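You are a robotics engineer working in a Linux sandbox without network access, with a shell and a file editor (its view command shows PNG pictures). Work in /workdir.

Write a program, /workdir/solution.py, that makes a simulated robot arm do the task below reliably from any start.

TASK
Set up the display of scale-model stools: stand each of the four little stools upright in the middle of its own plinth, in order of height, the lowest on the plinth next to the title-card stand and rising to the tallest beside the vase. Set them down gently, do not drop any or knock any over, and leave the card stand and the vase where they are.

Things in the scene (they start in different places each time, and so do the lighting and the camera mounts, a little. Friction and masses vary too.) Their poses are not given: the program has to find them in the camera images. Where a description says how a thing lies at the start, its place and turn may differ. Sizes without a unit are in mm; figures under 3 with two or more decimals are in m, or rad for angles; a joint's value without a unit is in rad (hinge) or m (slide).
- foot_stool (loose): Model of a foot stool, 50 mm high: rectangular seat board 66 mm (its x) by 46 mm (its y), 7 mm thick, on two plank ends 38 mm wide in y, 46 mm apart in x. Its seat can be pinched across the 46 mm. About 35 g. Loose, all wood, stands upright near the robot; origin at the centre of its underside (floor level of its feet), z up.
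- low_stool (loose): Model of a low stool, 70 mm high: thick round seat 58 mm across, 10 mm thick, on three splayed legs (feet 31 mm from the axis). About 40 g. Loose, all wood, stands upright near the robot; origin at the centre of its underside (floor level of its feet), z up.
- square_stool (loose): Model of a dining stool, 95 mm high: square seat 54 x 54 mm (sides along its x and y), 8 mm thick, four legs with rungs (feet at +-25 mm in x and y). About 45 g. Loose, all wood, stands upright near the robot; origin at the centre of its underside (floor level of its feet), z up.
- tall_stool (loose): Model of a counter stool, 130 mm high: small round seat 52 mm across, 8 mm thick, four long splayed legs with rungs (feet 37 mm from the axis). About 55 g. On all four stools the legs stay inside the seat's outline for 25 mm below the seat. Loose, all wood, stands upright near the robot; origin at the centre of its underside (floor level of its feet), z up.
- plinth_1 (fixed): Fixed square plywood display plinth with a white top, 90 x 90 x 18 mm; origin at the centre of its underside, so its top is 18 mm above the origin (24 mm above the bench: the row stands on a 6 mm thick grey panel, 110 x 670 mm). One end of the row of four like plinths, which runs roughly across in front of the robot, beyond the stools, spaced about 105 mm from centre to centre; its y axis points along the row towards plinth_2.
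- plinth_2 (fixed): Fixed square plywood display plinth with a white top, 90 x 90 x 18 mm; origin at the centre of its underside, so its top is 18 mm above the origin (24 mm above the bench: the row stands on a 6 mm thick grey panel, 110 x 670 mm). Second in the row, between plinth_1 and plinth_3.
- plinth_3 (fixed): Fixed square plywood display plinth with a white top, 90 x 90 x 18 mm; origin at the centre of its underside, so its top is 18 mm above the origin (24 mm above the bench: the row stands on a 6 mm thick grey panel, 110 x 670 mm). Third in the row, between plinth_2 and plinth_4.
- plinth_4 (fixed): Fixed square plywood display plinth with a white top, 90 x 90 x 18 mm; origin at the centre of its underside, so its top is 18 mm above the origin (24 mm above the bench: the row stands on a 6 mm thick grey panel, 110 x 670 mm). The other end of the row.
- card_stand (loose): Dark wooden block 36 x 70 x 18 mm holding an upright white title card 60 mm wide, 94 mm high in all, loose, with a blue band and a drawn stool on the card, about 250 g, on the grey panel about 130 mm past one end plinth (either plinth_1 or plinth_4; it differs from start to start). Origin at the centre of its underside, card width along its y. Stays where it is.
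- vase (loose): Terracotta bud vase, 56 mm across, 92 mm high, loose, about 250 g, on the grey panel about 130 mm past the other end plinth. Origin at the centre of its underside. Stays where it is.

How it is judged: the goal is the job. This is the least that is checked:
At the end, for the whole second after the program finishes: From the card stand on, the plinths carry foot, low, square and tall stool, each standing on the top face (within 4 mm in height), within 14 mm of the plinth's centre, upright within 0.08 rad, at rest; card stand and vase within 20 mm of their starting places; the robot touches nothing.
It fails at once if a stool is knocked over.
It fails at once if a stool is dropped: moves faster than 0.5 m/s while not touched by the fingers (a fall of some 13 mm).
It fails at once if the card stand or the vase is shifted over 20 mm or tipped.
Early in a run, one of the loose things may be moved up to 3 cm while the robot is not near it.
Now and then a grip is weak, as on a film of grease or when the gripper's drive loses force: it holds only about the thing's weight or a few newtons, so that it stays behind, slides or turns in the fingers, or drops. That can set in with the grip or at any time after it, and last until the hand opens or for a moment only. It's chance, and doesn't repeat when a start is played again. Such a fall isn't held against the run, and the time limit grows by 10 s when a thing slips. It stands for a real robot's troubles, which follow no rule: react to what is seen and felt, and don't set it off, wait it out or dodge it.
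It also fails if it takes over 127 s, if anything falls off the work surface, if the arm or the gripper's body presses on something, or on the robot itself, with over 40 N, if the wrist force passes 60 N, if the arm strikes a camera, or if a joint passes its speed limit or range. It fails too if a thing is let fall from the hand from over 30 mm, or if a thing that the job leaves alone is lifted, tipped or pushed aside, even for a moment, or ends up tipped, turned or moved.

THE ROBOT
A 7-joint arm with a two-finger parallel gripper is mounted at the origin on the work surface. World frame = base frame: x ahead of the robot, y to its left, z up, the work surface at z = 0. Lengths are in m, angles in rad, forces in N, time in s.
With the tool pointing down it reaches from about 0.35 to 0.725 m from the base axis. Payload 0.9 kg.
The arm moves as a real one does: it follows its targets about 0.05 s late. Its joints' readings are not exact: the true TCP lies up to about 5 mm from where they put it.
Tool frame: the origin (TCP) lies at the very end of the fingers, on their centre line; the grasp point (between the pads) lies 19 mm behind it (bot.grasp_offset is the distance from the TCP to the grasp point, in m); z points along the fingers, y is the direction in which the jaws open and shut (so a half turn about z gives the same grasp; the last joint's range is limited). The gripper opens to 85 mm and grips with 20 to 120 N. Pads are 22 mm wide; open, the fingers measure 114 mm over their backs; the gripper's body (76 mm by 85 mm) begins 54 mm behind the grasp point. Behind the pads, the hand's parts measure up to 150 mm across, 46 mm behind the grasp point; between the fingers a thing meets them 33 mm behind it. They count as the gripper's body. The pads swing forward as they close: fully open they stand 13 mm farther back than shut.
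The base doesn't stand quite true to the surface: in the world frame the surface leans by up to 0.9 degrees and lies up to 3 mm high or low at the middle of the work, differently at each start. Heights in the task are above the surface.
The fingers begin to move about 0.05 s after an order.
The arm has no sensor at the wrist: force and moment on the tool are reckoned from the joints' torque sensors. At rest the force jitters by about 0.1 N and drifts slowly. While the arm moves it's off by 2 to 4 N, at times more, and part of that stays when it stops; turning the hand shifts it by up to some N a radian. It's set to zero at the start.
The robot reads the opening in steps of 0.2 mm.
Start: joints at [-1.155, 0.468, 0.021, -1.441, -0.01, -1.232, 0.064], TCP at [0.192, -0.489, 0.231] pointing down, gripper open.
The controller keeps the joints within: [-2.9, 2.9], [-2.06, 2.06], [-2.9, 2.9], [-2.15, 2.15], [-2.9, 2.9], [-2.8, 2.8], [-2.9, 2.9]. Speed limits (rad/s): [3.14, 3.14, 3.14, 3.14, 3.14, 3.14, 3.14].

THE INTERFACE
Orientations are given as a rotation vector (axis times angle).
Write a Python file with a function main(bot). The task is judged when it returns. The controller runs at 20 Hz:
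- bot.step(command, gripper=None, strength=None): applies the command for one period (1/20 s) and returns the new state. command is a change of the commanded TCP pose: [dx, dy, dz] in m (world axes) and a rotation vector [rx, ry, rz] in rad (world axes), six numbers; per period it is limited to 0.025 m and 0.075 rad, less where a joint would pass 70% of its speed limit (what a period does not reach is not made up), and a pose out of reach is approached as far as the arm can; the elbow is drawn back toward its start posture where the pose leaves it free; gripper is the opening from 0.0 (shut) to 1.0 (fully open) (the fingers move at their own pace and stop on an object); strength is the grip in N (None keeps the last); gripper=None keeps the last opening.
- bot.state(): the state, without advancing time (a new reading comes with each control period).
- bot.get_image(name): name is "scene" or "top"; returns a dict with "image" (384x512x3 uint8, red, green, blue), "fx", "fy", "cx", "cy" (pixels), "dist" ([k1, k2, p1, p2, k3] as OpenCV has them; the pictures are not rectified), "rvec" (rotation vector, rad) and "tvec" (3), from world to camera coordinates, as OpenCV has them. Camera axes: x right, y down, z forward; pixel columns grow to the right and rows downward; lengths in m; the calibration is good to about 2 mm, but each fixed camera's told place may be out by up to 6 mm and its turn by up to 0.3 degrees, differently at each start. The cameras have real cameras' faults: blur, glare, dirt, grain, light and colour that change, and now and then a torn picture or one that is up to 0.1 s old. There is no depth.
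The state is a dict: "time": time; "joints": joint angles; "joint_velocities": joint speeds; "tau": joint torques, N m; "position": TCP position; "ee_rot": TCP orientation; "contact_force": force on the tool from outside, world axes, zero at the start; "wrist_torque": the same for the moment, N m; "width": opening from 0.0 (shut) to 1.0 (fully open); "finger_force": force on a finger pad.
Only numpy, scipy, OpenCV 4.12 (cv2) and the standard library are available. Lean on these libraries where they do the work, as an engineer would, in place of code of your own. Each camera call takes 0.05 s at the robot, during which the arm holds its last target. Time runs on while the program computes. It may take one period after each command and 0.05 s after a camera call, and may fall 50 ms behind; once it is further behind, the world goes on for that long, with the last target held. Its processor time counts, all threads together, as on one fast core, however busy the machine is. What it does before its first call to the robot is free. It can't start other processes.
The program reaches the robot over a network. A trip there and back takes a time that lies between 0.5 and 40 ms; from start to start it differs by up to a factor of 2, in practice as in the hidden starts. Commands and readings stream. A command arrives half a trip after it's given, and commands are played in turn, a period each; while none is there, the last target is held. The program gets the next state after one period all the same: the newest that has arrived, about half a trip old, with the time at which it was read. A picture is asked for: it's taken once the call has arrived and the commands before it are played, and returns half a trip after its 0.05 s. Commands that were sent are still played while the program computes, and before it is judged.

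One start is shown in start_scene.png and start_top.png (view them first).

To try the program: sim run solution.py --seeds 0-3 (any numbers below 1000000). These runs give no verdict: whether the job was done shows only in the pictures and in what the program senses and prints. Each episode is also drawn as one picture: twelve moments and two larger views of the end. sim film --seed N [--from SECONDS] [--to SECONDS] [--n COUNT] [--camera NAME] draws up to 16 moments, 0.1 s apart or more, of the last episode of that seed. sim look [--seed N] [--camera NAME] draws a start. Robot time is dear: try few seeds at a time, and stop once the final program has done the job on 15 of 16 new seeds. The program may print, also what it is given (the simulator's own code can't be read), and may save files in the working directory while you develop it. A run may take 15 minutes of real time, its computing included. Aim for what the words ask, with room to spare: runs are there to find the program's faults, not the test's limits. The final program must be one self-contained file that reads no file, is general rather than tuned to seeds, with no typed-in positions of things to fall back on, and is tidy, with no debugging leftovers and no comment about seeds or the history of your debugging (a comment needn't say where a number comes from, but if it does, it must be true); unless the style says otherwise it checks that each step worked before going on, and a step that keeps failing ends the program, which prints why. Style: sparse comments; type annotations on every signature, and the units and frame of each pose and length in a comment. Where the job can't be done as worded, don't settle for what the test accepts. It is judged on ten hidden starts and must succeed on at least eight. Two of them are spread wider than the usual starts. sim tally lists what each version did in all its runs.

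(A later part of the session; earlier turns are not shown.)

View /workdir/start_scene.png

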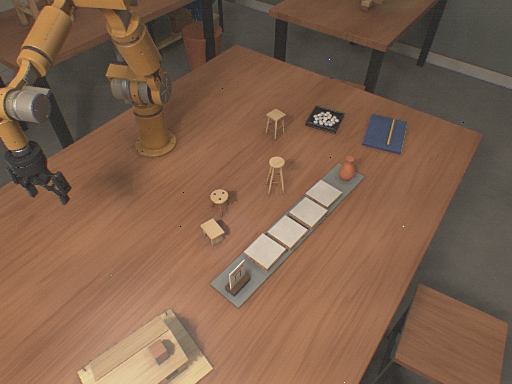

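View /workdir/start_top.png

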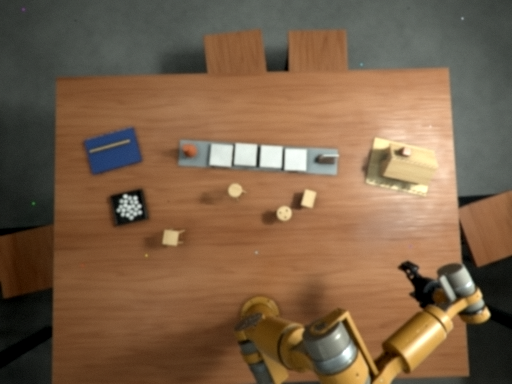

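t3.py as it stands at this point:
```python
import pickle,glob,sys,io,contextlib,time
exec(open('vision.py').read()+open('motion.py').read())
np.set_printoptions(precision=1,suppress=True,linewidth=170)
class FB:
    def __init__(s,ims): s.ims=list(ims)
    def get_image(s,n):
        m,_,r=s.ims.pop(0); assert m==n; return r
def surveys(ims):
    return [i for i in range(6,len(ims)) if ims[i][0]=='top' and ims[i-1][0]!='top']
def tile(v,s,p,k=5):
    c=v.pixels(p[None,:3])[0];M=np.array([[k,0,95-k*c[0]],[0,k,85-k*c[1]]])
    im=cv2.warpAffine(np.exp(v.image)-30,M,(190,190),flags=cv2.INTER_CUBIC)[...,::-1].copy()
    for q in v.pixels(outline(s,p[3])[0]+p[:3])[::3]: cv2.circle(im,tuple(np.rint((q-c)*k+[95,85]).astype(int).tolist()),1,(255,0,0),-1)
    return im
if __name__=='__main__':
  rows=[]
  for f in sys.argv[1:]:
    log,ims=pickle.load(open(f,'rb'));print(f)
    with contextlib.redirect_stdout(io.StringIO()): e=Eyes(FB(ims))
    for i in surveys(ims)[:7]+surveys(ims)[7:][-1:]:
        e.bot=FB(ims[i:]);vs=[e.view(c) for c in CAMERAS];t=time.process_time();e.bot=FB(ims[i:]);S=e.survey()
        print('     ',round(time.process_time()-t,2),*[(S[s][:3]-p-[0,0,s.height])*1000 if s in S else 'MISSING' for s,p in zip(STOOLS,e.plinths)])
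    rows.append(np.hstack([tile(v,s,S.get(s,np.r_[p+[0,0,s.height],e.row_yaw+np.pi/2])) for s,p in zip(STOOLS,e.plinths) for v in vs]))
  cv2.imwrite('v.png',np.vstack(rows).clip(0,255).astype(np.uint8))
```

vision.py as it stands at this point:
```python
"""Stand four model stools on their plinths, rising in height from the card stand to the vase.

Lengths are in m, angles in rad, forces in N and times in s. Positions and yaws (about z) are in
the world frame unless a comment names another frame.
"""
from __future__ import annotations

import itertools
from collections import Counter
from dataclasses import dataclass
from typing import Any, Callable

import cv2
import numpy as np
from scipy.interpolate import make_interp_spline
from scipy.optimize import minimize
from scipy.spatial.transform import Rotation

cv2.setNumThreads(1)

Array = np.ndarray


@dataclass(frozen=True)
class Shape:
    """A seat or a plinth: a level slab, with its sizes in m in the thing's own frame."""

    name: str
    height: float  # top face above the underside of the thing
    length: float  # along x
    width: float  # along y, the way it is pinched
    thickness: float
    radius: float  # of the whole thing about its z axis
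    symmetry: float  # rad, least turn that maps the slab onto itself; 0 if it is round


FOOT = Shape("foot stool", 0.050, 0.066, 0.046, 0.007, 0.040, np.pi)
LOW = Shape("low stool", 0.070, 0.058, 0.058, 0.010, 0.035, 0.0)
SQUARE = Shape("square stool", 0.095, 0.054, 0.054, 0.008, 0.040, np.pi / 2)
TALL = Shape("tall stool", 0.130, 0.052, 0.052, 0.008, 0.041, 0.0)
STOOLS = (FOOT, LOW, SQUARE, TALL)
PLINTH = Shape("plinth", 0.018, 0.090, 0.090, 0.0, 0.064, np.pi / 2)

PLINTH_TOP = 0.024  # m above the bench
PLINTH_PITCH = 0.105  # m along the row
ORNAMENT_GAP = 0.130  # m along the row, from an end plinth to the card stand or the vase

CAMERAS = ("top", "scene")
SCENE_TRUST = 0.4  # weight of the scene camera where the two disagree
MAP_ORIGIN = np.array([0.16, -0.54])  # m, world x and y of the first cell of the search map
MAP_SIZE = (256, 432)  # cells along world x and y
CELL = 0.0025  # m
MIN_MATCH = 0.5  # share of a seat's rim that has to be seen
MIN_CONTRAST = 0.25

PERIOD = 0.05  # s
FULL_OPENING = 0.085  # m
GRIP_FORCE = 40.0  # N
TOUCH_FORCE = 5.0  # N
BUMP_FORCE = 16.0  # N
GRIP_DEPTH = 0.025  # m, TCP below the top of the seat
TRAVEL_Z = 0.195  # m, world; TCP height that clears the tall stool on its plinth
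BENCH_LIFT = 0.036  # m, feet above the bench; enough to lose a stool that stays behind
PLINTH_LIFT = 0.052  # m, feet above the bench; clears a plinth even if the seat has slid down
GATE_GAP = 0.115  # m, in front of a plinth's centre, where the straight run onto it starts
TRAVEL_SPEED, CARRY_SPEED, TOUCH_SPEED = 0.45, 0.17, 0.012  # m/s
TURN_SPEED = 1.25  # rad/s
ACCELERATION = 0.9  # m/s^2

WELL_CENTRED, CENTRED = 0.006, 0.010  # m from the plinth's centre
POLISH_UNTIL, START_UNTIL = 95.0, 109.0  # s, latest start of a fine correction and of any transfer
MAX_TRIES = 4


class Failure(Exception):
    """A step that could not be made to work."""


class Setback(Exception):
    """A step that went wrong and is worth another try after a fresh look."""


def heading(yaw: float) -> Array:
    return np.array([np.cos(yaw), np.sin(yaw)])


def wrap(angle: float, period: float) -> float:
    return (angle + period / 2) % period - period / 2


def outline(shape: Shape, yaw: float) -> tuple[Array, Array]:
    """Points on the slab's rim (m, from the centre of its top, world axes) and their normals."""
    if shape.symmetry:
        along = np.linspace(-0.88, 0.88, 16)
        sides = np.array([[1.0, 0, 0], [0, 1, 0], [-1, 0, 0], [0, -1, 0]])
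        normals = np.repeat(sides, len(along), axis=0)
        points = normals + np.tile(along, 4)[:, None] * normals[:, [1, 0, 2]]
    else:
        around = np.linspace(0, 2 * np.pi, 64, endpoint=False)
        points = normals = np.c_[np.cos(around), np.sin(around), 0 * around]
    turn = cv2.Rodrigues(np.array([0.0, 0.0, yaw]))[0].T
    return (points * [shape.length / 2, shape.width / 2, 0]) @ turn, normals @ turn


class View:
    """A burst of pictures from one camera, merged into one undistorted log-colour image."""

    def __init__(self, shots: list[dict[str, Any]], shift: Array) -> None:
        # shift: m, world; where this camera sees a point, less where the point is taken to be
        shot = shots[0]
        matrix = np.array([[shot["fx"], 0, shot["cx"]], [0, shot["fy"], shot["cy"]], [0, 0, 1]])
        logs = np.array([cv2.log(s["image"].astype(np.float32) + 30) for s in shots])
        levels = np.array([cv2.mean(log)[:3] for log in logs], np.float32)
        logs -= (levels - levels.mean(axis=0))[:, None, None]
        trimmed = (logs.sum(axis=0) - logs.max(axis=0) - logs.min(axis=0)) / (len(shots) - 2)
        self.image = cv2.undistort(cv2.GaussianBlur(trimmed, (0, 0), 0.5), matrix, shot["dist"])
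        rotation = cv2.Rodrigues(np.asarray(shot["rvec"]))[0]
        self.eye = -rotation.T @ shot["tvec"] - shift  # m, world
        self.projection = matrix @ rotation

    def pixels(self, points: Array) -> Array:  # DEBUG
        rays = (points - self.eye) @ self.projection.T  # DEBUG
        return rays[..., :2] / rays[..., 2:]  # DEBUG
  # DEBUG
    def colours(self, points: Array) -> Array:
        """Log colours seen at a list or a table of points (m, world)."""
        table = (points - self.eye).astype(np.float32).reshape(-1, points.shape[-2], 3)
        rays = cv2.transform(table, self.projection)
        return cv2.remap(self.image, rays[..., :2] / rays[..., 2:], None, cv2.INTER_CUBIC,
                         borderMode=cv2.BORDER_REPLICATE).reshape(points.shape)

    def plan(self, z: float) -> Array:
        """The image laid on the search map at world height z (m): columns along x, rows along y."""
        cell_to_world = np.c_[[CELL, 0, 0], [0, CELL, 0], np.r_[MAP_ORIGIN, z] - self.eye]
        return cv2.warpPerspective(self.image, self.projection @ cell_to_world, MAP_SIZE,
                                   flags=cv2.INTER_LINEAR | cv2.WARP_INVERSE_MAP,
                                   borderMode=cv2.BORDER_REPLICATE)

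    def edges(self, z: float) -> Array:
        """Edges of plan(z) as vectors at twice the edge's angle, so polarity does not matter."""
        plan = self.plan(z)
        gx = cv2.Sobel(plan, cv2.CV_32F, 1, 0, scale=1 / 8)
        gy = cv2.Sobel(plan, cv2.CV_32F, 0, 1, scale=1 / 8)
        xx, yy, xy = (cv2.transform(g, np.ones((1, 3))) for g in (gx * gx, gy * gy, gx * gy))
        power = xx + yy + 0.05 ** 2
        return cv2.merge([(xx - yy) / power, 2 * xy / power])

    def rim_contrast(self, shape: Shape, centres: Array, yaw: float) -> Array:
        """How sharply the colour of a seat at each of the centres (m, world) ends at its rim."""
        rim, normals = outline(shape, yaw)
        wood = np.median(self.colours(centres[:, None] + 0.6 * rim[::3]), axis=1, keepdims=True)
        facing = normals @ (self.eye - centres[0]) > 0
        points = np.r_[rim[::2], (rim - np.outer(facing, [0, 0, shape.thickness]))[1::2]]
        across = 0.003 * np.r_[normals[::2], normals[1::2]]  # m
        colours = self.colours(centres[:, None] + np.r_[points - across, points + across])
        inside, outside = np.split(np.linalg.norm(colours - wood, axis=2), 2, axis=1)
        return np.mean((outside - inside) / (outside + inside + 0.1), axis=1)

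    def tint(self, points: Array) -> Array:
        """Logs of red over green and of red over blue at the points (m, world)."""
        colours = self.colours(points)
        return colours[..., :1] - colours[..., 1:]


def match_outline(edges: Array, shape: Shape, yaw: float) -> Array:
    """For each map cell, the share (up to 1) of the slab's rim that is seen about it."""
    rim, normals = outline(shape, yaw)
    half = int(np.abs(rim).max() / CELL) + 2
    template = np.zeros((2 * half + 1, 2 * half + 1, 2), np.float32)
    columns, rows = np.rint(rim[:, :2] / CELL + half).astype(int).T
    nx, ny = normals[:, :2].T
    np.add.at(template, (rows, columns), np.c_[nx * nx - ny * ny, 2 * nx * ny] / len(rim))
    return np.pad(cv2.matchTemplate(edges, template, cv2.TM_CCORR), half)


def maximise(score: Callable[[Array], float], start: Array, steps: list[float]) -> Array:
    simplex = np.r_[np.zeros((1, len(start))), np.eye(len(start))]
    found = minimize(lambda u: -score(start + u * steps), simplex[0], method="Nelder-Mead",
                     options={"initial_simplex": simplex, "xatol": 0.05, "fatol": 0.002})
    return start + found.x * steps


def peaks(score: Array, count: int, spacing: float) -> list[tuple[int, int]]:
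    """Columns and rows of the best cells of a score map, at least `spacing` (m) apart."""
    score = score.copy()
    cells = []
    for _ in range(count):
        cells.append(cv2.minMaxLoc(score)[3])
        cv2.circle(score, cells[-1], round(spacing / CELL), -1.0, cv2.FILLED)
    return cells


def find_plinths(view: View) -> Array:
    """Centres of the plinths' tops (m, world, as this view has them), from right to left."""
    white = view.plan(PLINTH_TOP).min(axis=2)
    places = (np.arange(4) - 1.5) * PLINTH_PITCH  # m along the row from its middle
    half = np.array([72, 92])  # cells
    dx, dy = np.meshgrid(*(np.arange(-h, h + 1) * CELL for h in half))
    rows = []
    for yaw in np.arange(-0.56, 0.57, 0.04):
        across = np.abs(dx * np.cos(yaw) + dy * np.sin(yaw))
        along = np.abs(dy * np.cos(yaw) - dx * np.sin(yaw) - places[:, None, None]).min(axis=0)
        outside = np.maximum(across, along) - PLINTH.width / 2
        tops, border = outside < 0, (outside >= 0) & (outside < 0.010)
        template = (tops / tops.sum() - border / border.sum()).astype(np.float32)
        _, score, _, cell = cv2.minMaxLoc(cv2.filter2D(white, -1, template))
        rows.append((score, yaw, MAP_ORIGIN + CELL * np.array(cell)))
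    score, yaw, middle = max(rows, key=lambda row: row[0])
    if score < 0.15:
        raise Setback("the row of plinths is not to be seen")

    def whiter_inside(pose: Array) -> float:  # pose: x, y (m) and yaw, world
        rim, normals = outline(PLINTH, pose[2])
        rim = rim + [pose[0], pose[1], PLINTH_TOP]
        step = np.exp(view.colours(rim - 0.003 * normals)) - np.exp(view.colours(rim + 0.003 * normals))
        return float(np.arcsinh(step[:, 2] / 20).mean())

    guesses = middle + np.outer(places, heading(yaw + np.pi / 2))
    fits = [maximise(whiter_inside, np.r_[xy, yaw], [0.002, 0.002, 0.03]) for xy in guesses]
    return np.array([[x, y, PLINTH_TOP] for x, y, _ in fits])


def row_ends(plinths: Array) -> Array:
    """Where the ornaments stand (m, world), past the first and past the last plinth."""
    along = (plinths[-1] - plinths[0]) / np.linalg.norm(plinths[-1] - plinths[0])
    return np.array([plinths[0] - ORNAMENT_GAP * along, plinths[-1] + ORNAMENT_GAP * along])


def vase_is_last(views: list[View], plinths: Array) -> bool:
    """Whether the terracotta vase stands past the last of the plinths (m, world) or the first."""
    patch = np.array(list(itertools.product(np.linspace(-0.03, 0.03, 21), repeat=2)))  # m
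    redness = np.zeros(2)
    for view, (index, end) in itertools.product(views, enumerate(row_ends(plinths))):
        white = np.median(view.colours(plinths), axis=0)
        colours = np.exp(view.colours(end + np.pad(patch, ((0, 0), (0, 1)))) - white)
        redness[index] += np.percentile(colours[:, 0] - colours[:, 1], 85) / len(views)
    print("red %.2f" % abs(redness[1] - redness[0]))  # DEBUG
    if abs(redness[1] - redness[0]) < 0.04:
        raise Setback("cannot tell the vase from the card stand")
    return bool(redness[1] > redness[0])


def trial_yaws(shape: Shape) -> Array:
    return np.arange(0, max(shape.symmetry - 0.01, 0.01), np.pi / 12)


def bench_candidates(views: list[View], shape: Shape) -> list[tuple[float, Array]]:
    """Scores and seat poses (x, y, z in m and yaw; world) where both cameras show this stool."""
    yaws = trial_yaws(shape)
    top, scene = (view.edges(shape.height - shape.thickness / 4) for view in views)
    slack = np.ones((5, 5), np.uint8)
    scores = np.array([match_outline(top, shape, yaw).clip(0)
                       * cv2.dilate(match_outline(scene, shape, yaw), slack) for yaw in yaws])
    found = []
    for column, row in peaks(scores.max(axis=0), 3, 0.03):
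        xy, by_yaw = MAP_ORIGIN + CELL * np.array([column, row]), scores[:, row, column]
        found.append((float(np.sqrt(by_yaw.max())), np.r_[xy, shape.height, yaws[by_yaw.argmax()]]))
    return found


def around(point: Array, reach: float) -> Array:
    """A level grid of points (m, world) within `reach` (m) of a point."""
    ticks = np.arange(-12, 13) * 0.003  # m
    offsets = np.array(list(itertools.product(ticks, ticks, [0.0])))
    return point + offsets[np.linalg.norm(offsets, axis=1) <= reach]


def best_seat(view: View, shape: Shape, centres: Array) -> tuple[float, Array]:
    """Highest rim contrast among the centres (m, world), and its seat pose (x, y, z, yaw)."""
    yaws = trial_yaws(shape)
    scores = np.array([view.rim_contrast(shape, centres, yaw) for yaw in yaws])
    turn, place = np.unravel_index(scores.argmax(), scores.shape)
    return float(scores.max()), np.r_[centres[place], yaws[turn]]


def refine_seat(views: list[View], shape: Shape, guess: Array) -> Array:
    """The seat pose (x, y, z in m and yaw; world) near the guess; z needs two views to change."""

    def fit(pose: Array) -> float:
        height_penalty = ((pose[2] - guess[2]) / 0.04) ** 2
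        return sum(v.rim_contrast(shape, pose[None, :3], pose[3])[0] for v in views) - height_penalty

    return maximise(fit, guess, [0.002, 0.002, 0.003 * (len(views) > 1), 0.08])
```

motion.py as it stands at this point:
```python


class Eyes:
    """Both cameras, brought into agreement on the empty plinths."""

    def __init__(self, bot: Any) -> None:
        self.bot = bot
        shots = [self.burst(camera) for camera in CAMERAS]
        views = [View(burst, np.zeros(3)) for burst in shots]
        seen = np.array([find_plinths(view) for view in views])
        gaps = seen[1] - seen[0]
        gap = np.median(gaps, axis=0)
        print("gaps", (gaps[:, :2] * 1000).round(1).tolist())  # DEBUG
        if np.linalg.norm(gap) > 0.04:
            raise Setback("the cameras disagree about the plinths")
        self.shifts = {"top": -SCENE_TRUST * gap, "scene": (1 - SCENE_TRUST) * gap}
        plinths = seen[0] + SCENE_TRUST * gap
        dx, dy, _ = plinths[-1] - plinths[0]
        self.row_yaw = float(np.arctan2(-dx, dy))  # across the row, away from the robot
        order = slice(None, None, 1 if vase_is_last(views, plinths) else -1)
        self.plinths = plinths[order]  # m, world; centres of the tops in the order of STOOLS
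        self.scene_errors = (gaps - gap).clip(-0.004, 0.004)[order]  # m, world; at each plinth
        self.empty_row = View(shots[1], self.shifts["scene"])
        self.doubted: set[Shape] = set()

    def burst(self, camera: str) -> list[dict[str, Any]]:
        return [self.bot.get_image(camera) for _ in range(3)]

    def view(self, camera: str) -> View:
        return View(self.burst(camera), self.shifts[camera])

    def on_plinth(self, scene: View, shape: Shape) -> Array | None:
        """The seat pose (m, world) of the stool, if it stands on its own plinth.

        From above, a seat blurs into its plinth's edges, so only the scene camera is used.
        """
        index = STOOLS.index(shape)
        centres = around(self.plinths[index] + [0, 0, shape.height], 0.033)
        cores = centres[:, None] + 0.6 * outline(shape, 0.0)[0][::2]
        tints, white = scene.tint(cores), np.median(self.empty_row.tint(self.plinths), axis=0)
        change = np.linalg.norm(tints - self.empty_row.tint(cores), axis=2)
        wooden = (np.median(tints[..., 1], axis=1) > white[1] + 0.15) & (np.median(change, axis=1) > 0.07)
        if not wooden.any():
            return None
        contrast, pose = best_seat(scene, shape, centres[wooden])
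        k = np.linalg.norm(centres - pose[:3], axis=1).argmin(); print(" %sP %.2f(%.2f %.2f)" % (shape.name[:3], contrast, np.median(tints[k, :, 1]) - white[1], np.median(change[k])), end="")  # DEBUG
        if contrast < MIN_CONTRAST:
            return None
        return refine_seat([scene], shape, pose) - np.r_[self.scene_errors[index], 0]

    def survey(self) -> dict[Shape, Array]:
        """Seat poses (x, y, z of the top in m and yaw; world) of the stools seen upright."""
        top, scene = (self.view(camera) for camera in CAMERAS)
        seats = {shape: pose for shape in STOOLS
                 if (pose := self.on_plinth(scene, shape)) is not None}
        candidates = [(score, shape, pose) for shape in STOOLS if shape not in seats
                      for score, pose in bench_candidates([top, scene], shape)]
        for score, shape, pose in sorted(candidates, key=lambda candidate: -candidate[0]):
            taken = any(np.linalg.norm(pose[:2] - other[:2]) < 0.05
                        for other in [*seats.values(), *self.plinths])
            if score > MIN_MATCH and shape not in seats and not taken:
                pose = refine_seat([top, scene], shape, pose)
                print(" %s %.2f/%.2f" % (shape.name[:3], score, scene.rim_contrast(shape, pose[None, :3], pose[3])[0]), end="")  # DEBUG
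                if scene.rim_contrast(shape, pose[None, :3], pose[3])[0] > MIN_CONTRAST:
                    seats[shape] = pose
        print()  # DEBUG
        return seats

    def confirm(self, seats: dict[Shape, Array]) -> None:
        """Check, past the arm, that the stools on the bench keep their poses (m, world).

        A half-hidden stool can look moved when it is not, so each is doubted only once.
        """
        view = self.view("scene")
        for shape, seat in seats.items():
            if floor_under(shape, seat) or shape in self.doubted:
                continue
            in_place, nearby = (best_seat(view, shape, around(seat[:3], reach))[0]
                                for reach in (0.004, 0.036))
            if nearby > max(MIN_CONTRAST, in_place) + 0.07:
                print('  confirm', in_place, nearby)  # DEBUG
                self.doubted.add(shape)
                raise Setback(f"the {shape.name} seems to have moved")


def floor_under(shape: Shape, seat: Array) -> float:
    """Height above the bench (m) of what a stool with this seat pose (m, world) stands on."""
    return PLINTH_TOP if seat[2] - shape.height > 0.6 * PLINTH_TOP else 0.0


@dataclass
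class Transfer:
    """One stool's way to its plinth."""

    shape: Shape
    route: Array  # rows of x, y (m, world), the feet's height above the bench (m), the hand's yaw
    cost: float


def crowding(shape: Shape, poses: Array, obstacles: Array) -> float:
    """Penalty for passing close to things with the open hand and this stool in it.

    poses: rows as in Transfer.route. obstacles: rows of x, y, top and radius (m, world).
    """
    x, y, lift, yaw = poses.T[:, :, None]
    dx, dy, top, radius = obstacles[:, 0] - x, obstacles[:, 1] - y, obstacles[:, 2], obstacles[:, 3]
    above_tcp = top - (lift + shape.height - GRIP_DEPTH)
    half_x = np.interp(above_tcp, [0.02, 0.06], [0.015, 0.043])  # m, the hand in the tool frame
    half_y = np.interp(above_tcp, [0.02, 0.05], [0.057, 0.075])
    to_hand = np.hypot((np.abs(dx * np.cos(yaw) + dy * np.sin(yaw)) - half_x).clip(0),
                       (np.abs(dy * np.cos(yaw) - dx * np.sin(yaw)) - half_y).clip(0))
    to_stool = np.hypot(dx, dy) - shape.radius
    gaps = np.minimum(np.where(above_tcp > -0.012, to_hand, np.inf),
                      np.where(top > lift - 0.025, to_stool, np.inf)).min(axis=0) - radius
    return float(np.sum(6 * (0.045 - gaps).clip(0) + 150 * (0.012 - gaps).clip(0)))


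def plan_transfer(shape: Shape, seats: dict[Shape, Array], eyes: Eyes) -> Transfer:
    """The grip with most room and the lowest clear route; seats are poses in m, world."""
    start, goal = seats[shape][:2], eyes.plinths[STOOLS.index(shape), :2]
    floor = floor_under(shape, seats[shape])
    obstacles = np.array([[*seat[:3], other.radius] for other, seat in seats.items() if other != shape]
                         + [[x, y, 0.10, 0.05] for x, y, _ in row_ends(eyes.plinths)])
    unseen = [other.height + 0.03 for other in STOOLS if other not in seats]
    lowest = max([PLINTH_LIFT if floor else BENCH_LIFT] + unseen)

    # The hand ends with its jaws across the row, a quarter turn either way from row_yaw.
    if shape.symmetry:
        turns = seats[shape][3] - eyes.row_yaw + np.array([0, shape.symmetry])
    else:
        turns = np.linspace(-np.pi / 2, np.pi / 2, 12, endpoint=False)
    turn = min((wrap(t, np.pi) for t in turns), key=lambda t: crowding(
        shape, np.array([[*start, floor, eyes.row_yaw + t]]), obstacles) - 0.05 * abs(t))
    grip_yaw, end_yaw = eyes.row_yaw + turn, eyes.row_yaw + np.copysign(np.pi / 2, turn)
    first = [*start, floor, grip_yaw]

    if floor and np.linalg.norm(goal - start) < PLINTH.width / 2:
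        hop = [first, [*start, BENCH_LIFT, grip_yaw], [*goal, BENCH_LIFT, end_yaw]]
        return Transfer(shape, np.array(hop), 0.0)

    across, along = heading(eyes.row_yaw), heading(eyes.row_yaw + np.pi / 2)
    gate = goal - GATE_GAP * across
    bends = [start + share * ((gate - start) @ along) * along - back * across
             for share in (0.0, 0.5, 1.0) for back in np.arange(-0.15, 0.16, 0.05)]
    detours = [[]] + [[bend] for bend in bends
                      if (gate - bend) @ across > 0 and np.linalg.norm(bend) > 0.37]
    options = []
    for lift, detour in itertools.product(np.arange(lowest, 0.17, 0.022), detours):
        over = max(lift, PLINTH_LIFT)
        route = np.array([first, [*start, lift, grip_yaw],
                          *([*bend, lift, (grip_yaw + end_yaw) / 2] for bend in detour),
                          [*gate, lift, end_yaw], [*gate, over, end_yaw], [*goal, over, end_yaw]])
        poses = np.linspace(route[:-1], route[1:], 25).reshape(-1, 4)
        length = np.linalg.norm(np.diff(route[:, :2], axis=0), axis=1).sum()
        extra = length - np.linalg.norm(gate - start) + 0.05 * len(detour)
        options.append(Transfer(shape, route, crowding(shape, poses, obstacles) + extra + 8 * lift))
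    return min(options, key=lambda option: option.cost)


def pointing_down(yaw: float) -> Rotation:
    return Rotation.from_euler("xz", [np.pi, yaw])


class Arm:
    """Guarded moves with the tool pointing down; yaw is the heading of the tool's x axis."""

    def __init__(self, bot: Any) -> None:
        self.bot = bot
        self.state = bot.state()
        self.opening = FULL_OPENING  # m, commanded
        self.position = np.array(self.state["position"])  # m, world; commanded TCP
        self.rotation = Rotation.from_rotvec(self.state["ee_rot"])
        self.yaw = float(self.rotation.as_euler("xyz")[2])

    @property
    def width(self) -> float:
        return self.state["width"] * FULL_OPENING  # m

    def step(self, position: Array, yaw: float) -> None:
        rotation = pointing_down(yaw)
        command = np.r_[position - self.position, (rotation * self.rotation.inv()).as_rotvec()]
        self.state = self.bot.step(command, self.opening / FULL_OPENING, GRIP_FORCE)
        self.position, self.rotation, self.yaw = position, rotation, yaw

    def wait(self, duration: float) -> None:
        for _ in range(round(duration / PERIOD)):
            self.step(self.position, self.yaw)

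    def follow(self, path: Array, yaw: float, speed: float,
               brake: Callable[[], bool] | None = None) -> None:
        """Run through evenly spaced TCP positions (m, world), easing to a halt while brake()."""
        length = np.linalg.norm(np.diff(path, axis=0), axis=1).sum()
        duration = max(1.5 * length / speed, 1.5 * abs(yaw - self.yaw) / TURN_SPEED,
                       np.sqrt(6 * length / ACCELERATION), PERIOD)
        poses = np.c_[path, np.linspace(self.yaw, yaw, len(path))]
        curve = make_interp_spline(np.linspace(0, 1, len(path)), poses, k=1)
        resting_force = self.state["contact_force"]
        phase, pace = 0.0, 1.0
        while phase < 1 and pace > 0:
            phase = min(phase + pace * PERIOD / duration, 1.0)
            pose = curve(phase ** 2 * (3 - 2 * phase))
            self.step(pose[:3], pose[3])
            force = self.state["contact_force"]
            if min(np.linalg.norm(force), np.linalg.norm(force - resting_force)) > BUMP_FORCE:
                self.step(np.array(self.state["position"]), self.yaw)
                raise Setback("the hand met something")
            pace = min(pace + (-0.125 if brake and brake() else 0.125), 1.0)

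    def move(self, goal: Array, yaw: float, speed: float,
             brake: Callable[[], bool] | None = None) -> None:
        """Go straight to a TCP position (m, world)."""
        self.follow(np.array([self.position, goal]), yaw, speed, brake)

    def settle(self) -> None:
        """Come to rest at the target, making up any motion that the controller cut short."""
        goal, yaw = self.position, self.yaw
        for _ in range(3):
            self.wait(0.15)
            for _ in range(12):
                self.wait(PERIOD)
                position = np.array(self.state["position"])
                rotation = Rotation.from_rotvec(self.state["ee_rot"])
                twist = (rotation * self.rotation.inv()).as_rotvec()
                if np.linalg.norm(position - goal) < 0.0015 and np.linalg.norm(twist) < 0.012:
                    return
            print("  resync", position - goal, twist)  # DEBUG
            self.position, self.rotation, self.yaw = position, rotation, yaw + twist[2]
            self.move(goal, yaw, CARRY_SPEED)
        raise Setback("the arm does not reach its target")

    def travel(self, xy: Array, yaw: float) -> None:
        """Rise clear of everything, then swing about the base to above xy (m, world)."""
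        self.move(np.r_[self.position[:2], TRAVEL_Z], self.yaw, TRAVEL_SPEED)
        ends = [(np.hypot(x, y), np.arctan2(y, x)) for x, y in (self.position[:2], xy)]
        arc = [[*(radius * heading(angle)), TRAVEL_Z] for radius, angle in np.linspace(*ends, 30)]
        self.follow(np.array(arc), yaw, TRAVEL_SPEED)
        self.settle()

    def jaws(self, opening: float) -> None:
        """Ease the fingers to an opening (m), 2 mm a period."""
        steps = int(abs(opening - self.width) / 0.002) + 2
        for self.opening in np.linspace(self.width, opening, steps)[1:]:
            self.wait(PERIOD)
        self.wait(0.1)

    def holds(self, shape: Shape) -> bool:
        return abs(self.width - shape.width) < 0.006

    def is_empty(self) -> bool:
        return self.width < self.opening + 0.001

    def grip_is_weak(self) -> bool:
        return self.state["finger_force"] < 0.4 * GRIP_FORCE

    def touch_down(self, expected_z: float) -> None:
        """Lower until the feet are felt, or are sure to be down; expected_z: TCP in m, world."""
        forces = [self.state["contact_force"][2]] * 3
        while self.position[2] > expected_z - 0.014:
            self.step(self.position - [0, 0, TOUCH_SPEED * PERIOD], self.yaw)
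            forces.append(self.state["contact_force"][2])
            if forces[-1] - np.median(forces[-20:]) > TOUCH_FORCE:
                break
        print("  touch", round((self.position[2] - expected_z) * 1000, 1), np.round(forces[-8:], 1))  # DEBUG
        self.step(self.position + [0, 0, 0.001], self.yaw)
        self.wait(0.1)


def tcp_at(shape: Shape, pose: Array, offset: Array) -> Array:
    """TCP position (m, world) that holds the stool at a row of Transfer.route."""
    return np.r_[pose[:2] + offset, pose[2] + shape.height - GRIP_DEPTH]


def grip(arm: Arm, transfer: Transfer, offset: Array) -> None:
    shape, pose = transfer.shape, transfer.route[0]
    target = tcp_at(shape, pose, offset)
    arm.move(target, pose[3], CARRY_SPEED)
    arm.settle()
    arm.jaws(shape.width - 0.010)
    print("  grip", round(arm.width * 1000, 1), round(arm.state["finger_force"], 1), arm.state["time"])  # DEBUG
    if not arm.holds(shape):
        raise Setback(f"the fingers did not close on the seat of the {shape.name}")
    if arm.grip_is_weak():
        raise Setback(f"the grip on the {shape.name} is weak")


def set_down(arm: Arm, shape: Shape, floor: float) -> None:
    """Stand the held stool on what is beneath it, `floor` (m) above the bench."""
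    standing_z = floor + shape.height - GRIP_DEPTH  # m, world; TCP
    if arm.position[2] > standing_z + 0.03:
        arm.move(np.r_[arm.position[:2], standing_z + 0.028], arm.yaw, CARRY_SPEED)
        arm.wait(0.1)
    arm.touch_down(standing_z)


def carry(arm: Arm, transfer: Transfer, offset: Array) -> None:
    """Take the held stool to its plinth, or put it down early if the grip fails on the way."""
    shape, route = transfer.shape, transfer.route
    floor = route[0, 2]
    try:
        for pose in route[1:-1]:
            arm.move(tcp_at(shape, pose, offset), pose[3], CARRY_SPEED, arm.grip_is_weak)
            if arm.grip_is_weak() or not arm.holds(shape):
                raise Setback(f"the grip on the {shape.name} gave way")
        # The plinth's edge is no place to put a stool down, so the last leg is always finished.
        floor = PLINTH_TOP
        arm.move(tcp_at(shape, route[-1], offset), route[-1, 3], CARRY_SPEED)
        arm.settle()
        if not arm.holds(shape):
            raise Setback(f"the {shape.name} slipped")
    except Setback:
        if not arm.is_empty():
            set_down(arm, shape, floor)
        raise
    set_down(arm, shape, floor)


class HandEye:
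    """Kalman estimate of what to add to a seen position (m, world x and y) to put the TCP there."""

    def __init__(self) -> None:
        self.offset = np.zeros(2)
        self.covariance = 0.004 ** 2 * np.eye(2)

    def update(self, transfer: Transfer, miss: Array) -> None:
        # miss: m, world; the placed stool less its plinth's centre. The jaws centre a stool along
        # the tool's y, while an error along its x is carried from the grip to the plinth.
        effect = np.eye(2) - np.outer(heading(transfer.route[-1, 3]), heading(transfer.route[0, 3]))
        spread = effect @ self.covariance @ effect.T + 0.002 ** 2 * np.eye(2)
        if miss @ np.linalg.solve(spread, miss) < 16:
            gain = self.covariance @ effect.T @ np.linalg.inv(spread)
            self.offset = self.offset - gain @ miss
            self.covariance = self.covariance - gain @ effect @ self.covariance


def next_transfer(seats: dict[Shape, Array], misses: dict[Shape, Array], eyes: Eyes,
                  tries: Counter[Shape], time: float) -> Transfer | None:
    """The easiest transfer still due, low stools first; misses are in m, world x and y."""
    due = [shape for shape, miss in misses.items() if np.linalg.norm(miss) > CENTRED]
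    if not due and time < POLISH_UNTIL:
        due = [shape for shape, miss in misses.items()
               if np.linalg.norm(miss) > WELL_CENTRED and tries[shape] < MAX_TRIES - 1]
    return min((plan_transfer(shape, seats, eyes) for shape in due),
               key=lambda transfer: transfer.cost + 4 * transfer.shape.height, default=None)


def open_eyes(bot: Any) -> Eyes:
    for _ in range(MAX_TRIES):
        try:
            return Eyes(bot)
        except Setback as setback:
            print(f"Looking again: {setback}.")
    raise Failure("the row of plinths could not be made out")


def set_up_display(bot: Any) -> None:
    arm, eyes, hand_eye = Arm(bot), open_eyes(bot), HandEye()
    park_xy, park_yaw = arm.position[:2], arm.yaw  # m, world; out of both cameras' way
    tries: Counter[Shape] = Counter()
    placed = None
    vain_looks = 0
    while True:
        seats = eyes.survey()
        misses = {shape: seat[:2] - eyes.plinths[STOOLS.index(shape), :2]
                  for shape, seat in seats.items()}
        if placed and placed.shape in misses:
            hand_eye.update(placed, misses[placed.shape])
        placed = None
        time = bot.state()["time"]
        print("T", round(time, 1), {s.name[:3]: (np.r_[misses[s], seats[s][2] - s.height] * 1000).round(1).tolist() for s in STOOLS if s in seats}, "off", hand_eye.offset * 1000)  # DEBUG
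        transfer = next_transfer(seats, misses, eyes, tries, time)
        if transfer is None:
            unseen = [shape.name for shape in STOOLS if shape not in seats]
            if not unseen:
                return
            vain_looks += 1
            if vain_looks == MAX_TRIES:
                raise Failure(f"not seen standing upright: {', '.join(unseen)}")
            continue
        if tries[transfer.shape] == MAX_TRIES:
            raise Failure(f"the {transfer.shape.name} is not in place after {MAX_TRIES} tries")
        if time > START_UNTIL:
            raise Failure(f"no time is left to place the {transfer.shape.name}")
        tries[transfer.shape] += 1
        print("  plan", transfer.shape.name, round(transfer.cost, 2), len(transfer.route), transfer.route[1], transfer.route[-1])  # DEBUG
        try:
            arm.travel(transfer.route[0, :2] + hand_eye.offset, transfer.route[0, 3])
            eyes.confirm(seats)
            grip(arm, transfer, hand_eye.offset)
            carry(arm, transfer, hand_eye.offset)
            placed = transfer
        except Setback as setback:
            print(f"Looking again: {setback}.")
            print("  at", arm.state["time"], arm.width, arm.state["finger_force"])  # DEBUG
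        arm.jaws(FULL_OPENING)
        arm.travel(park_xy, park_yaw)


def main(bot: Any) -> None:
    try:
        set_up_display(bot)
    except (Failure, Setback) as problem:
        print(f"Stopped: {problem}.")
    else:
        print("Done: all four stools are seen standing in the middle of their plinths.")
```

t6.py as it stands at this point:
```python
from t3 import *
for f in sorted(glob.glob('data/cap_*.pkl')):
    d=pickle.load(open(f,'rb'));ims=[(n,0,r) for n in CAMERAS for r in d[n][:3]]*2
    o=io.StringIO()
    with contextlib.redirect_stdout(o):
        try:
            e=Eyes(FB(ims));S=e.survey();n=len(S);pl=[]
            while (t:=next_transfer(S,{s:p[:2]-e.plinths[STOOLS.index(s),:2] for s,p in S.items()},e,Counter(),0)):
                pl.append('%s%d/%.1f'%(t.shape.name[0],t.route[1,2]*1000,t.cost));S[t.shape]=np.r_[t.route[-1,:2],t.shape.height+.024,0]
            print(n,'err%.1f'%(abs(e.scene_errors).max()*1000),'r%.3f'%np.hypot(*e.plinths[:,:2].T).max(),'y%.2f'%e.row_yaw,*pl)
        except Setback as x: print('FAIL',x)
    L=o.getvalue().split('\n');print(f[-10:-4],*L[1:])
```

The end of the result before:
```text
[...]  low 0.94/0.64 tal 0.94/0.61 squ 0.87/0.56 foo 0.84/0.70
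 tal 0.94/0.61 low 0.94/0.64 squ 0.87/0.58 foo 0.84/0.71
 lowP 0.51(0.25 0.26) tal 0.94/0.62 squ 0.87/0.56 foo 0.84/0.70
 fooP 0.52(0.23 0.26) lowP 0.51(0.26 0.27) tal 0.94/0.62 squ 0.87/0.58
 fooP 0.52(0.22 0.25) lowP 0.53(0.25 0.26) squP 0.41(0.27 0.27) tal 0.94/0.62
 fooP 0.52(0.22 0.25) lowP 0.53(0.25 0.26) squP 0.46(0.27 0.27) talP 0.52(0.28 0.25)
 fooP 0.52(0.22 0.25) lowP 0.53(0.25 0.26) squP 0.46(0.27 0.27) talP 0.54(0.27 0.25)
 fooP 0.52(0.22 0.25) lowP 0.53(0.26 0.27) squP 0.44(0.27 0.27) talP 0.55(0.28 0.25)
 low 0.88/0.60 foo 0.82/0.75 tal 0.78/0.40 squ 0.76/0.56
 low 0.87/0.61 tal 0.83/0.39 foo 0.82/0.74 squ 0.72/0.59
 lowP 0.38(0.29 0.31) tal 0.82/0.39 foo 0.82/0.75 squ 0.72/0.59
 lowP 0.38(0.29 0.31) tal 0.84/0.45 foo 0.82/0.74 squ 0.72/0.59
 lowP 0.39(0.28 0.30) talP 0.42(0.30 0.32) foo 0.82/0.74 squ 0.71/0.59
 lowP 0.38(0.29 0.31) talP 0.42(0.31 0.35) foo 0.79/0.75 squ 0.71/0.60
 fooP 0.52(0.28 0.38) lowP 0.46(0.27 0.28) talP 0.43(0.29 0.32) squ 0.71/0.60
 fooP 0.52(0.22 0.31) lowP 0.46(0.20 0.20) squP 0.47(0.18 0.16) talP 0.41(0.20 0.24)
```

```bash
cd /workdir; cat > t7.py <<'E'
from t3 import *
np.set_printoptions(precision=3)
rows=[]
for k in sys.argv[1:]:
    d=pickle.load(open(f'data/cap_2_{k}.pkl','rb'));ims=[(n,0,r) for n in CAMERAS for r in d[n][:3]]*3
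    e=Eyes(FB(ims));S=e.survey();print(e.plinths,[(s.name,p) for s,p in S.items()])
    vs=[e.view(c) for c in CAMERAS]
    for s in STOOLS:
        if s not in S: print(s.name,bench_candidates(vs,s))
    rows.append(np.hstack([cv2.resize(d[n][0]['image'][y:y+230,x:x+360,::-1],None,fx=2,fy=2,interpolation=cv2.INTER_CUBIC) for n,x,y in (('top',90,110),('scene',70,80))]))
cv2.imwrite('v.png',np.vstack(rows))
E
python3 t7.py 537905 586842 260933 086031
```

View /workdir/v.png

```text
gaps [[-1.5, -6.7], [-2.5, -6.9], [-2.4, -8.0], [-0.8, -9.2]]
red 0.19
 low 0.83/0.43 foo 0.69/0.53
[[ 0.52  -0.093  0.024]
 [ 0.517  0.016  0.024]
 [ 0.524  0.118  0.024]
 [ 0.518  0.22   0.024]] [('low stool', array([ 0.389, -0.203,  0.07 , -0.043])), ('foot stool', array([0.396, 0.164, 0.049, 0.673]))]
square stool [(0.39874783158302307, array([0.325, 0.32 , 0.095, 0.524])), (0.3688012361526489, array([0.532, 0.125, 0.095, 0.   ])), (0.33905482292175293, array([ 0.535, -0.105,  0.095,  0.   ]))]
tall stool [(0.49679139256477356, array([ 0.34 , -0.383,  0.13 ,  0.   ])), (0.35301530361175537, array([0.522, 0.323, 0.13 , 0.   ])), (0.31385982036590576, array([ 0.43, -0.23,  0.13,  0.  ]))]
gaps [[-4.8, -0.3], [-13.1, -0.9], [-3.8, -0.6], [-3.6, 0.4]]
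red 0.25
 low 0.90/0.56 tal 0.85/0.53 squ 0.83/0.66 foo 0.68/0.59
[[ 0.61   0.246  0.024]
 [ 0.628  0.144  0.024]
 [ 0.653  0.045  0.024]
 [ 0.661 -0.061  0.024]] [('low stool', array([ 0.433, -0.206,  0.071,  0.07 ])), ('tall stool', array([ 0.467,  0.008,  0.13 , -0.027])), ('square stool', array([ 0.417, -0.369,  0.096,  1.082])), ('foot stool', array([0.489, 0.197, 0.053, 0.414]))]
gaps [[0.1, -19.9], [1.0, -20.4], [-0.0, -20.1], [-0.8, -20.2]]
red 0.23
 low 0.93/0.57 foo 0.88/0.80 squ 0.86/0.61 tal 0.83/0.50
[[ 0.616 -0.136  0.024]
 [ 0.624 -0.033  0.024]
 [ 0.648  0.071  0.024]
 [ 0.666  0.173  0.024]] [('low stool', array([ 0.505, -0.017,  0.066,  0.062])), ('foot stool', array([ 0.551, -0.368,  0.049,  0.264])), ('square stool', array([0.489, 0.144, 0.091, 0.755])), ('tall stool', array([0.359, 0.364, 0.124, 0.11 ]))]
gaps [[-2.3, -5.1], [-2.6, -4.2], [-3.5, -2.9], [-5.4, -1.6]]
red 0.24
 low 0.92/0.64 tal 0.85/0.51 squ 0.76/0.68 foo 0.61/0.34
[[ 0.663  0.127  0.024]
 [ 0.657  0.021  0.024]
 [ 0.673 -0.087  0.024]
 [ 0.681 -0.191  0.024]] [('low stool', array([ 0.54 , -0.213,  0.066,  0.01 ])), ('tall stool', array([ 0.542,  0.083,  0.133, -0.032])), ('square stool', array([ 0.551, -0.329,  0.091,  0.121])), ('foot stool', array([0.529, 0.212, 0.056, 2.637]))]
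```

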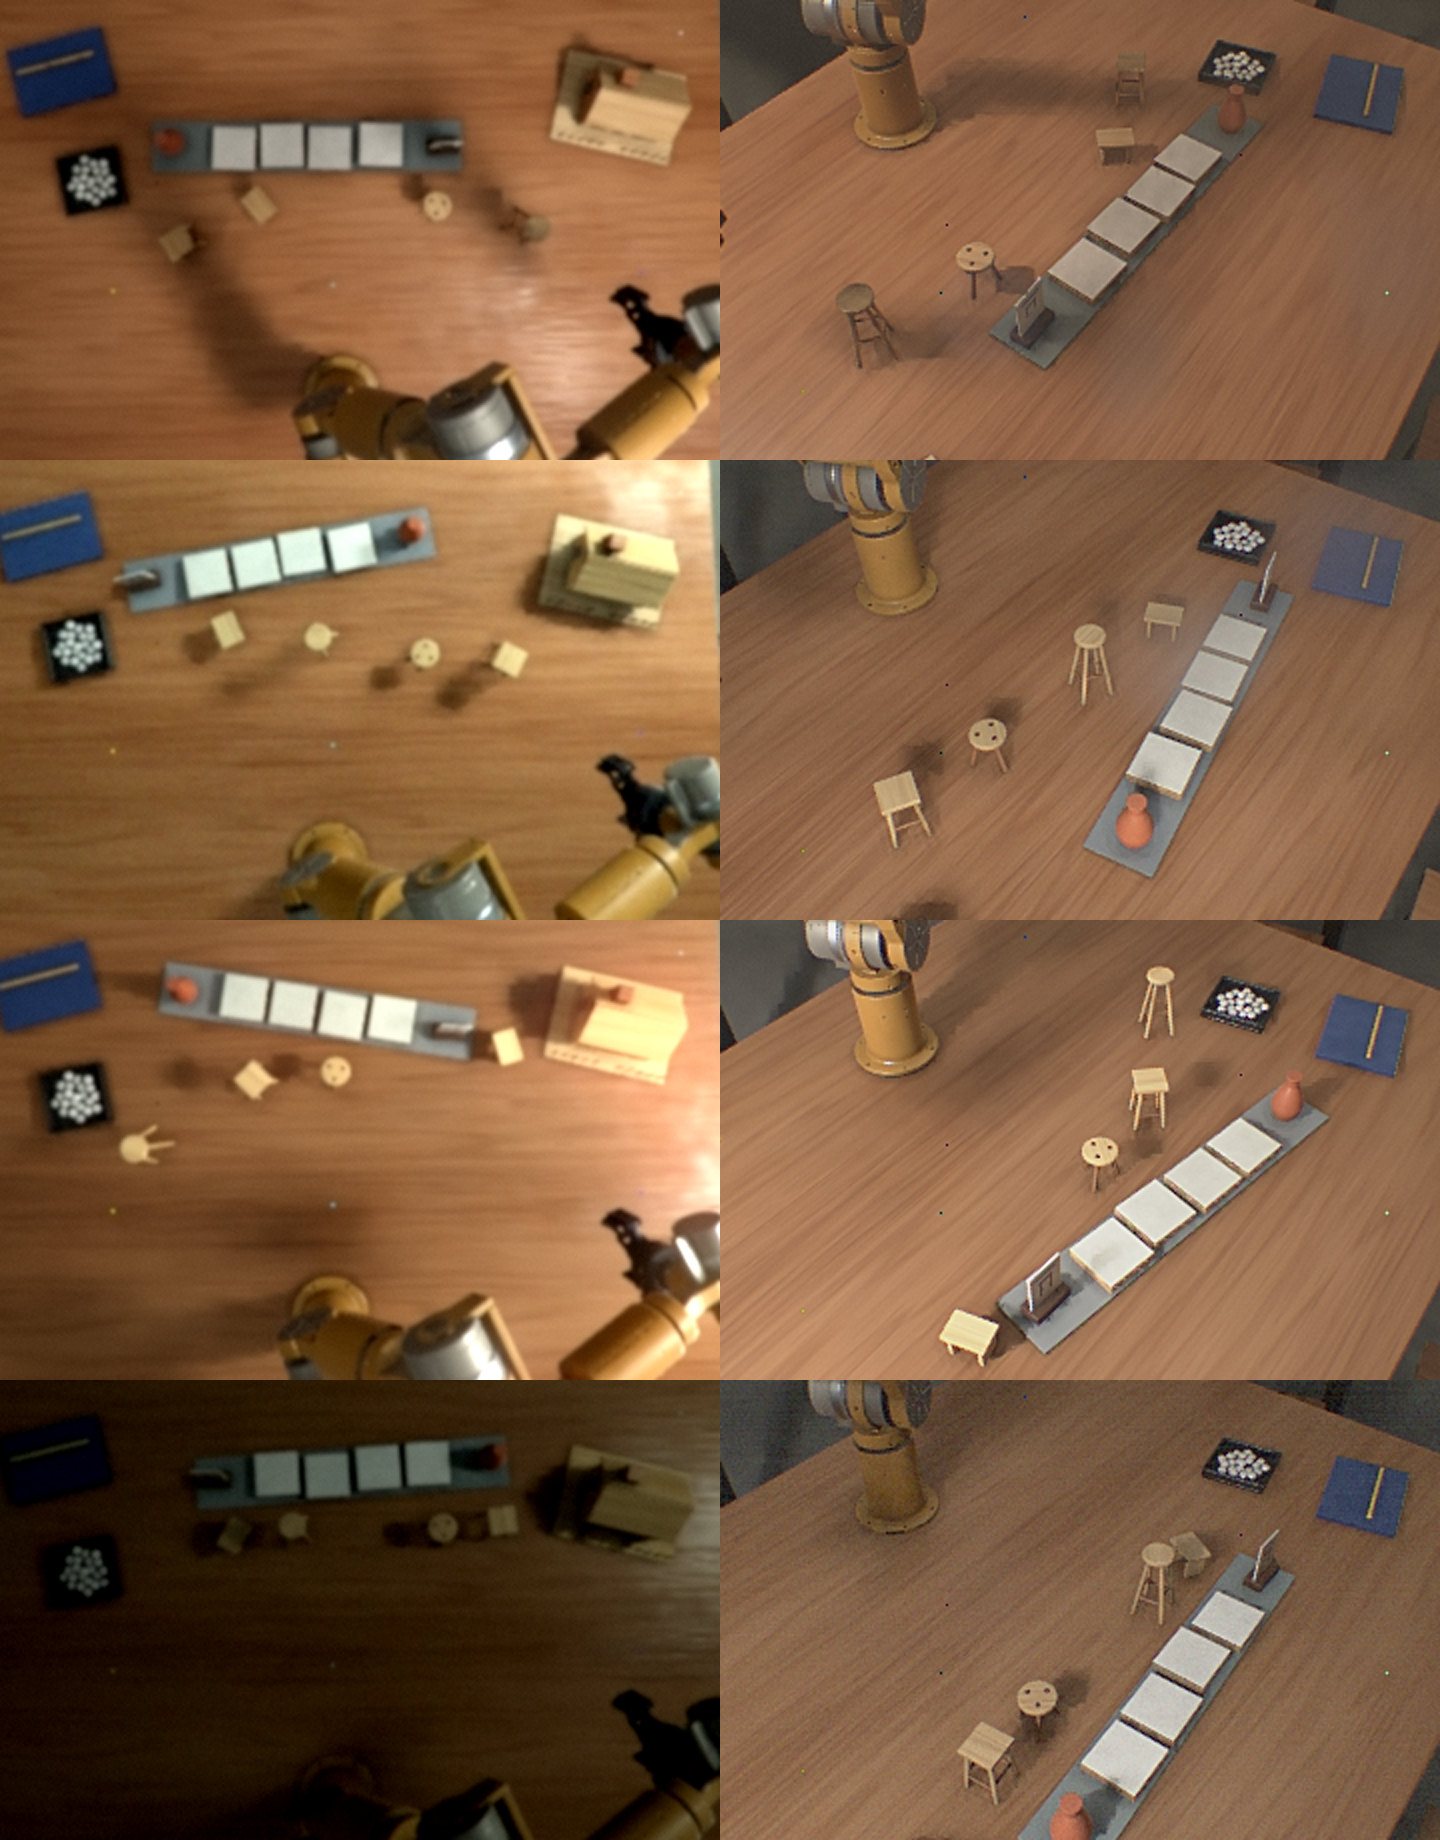

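```bash
cd /workdir; python3 - <<'E'
s=open('vision.py').read()
s=s.replace("MIN_CONTRAST = 0.25\n",'''MIN_CONTRAST = 0.25
# Red against green gets extra weight, as it tells a shaded seat from the bench.
HUE_BOOST = np.eye(3, dtype=np.float32) + 1.5 * np.float32([[1, -1, 0], [-1, 1, 0], [0, 0, 0]])
''')
s=s.replace("        plan = self.plan(z)\n","        plan = cv2.transform(self.plan(z), HUE_BOOST)\n").replace("np.linalg.norm(colours - wood, axis=2)","np.linalg.norm((colours - wood) @ HUE_BOOST, axis=2)")
a=s.index('    def tint');b=s.index('def match_outline')
s=s[:a].rstrip()+'\n\n\n'+s[b:]
a=s.index('    guesses = middle');b=s.index('def row_ends')
s=s[:a]+'''    centres = []
    for xy in middle + np.outer(places, heading(yaw + np.pi / 2)):
        guesses = (np.r_[point[:2], yaw] for point in around(np.r_[xy, PLINTH_TOP], 0.013))
        x, y, _ = maximise(whiter_inside, max(guesses, key=whiter_inside), [0.002, 0.002, 0.03])
        centres.append([x, y, PLINTH_TOP])
    return np.array(centres)


'''+s[b:]
open('vision.py','w').write(s)
s=open('motion.py').read()
a=s.index('        tints, white');b=s.index('        if not wooden')
s=s[:a]+'''        colours, white = scene.colours(cores), np.median(self.empty_row.colours(self.plinths), axis=0)
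        warmth = np.median((colours - white) @ [1, 0, -1], axis=1)
        change = np.median(np.linalg.norm((colours - self.empty_row.colours(cores)) @ HUE_BOOST, axis=2), axis=1)
        wooden = (warmth > 0.1) & (change > 0.1)
'''+s[b:]
s=s.replace("np.median(tints[k, :, 1]) - white[1], np.median(change[k])","warmth[k], change[k]")
a=s.index('def next_transfer');b=s.index('def open_eyes')
s=s[:a]+'''def next_transfer(due: list[Shape], seats: dict[Shape, Array], eyes: Eyes) -> Transfer:
    """The first transfer of the easiest order of the stools due; seats are poses in m, world."""

    @cache
    def plan(shape: Shape, done: frozenset[Shape]) -> Transfer:
        moved = {other: eyes.plinths[STOOLS.index(other)] + [0, 0, other.height] for other in done}
        return plan_transfer(shape, seats | moved, eyes)

    def cost(order: tuple[Shape, ...]) -> float:
        # A low stool best stands a grip made before the hand-eye offset is well known.
        return 3 * order[0].height + sum(plan(shape, frozenset(order[:place])).cost
                                         for place, shape in enumerate(order))

    return plan(min(itertools.permutations(due), key=cost)[0], frozenset())


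def stools_due(misses: dict[Shape, Array], tries: Counter[Shape], time: float) -> list[Shape]:
    """The stools to move; misses are from their plinths' centres, in m, world x and y."""
    due = [shape for shape, miss in misses.items() if np.linalg.norm(miss) > CENTRED]
    if due or time > POLISH_UNTIL or len(misses) < len(STOOLS):
        return due
    return [shape for shape, miss in misses.items()
            if np.linalg.norm(miss) > WELL_CENTRED and tries[shape] < MAX_TRIES - 2]


'''+s[b:]
s=s.replace('''        transfer = next_transfer(seats, misses, eyes, tries, time)
        if transfer is None:''','''        due = stools_due(misses, tries, time)
        if not due:''').replace('''            continue
        if tries[transfer''','''            park_xy, park_yaw = park_xy * [1, -1], -park_yaw  # moves the arm's shadow
            arm.travel(park_xy, park_yaw)
            continue
        transfer = next_transfer(due, seats, eyes)
        if tries[transfer''')
s=s.replace('''    options = []
    for lift, detour in itertools.product(np.arange(lowest, 0.17, 0.022), detours):
''','''    best = Transfer(shape, np.array([first]), np.inf)
    for lift, detour in itertools.product(np.arange(lowest, 0.17, 0.022), detours):
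''')
a=s.index('        poses = np.linspace(route[:-1]');b=s.index('def pointing_down')
s=s[:a]+'''        length = np.linalg.norm(np.diff(route[:, :2], axis=0), axis=1).sum()
        cost = length + 0.05 * len(detour) + 8 * lift
        if cost < best.cost:
            cost += crowding(shape, np.linspace(route[:-1], route[1:], 25).reshape(-1, 4), obstacles)
        if cost < best.cost:
            best = Transfer(shape, route, cost)
    return best


'''+s[b:]
open('motion.py','w').write(s)
s=open('t6.py').read()
s=s.replace("while (t:=next_transfer(S,{s:p[:2]-e.plinths[STOOLS.index(s),:2] for s,p in S.items()},e,Counter(),0)):","due=list(S);t0=time.process_time()\n            while due:\n                t=next_transfer(due,S,e);due.remove(t.shape)").replace("*pl)","*pl,'%.2fs'%(time.process_time()-t0))")
open('t6.py','w').write(s)
E
sed -i 's/^from typing/from functools import cache\nfrom typing/; s/MAX_TRIES = 4/MAX_TRIES = 5/; s/95.0, 109.0/100.0, 114.0/' vision.py
cat > t8.py <<'E'
import t3
from t3 import *
np.set_printoptions(precision=2)
D=[];G=[]
for f in sorted(glob.glob('data/cap_*.pkl')):
    d=pickle.load(open(f,'rb'));ims=[(n,0,r) for n in CAMERAS for r in d[n][:3]]*3
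    with contextlib.redirect_stdout(io.StringIO()): e=Eyes(FB(ims));S=e.survey()
    assert len(S)==4,f
    D.append((e,S,[e.view(c) for c in CAMERAS]));G.append(e.shifts['scene']/.6)
print(np.mean(G,0)*1000,np.cov(np.array(G).T*1000))
for k in (0,1,1.5,2.5,4):
    t3.HUE_BOOST=np.eye(3, dtype=np.float32) + k * np.float32([[1, -1, 0], [-1, 1, 0], [0, 0, 0]])
    T=[];F=[];M=[];C=[]
    for e,S,vs in D:
        c={s:bench_candidates(vs,s) for s in STOOLS}
        tr={s:max([a for a,p in c[s] if np.linalg.norm(p[:2]-S[s][:2])<.01]+[0]) for s in STOOLS};T+=tr.values()
        C+=[vs[1].rim_contrast(s,p[None,:3],p[3])[0] for s,p in S.items()]
        for s in STOOLS:
            for a,p in c[s]:
                near=[o for o in S if np.linalg.norm(p[:2]-S[o][:2])<.05]
                if near and near[0]!=s: M.append(tr[near[0]]-a)
                elif not near and np.linalg.norm(e.plinths[:,:2]-p[:2],axis=1).min()>.05: F.append(a)
    print(k,'true',np.sort(T)[:7],'false',np.sort(F)[-6:],'margin',np.sort(M)[:3],'contrast',np.sort(C)[:5])
E
python3 t8.py
```

```text
[-1.14  0.96  0.  ] [[39.19 -6.    0.  ]
 [-6.   63.15  0.  ]
 [ 0.    0.    0.  ]]
0 true [0.4  0.5  0.61 0.65 0.66 0.66 0.66] false [0.46 0.47 0.49 0.49 0.52 0.53] margin [0.2  0.27 0.28] contrast [0.1  0.23 0.31 0.36 0.36]
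1 true [0.48 0.57 0.63 0.66 0.66 0.66 0.66] false [0.47 0.47 0.48 0.48 0.5  0.53] margin [0.21 0.28 0.28] contrast [0.21 0.26 0.33 0.36 0.36]
1.5 true [0.52 0.62 0.64 0.65 0.66 0.66 0.66] false [0.47 0.49 0.49 0.5  0.51 0.53] margin [0.21 0.27 0.27] contrast [0.25 0.27 0.34 0.36 0.36]
2.5 true [0.59 0.64 0.66 0.66 0.66 0.67 0.68] false [0.5  0.52 0.52 0.52 0.53 0.55] margin [0.2  0.21 0.25] contrast [0.3  0.3  0.35 0.36 0.37]
4 true [0.63 0.65 0.66 0.67 0.67 0.67 0.68] false [0.53 0.53 0.55 0.56 0.56 0.58] margin [0.2  0.2  0.22] contrast [0.32 0.35 0.36 0.37 0.38]
```

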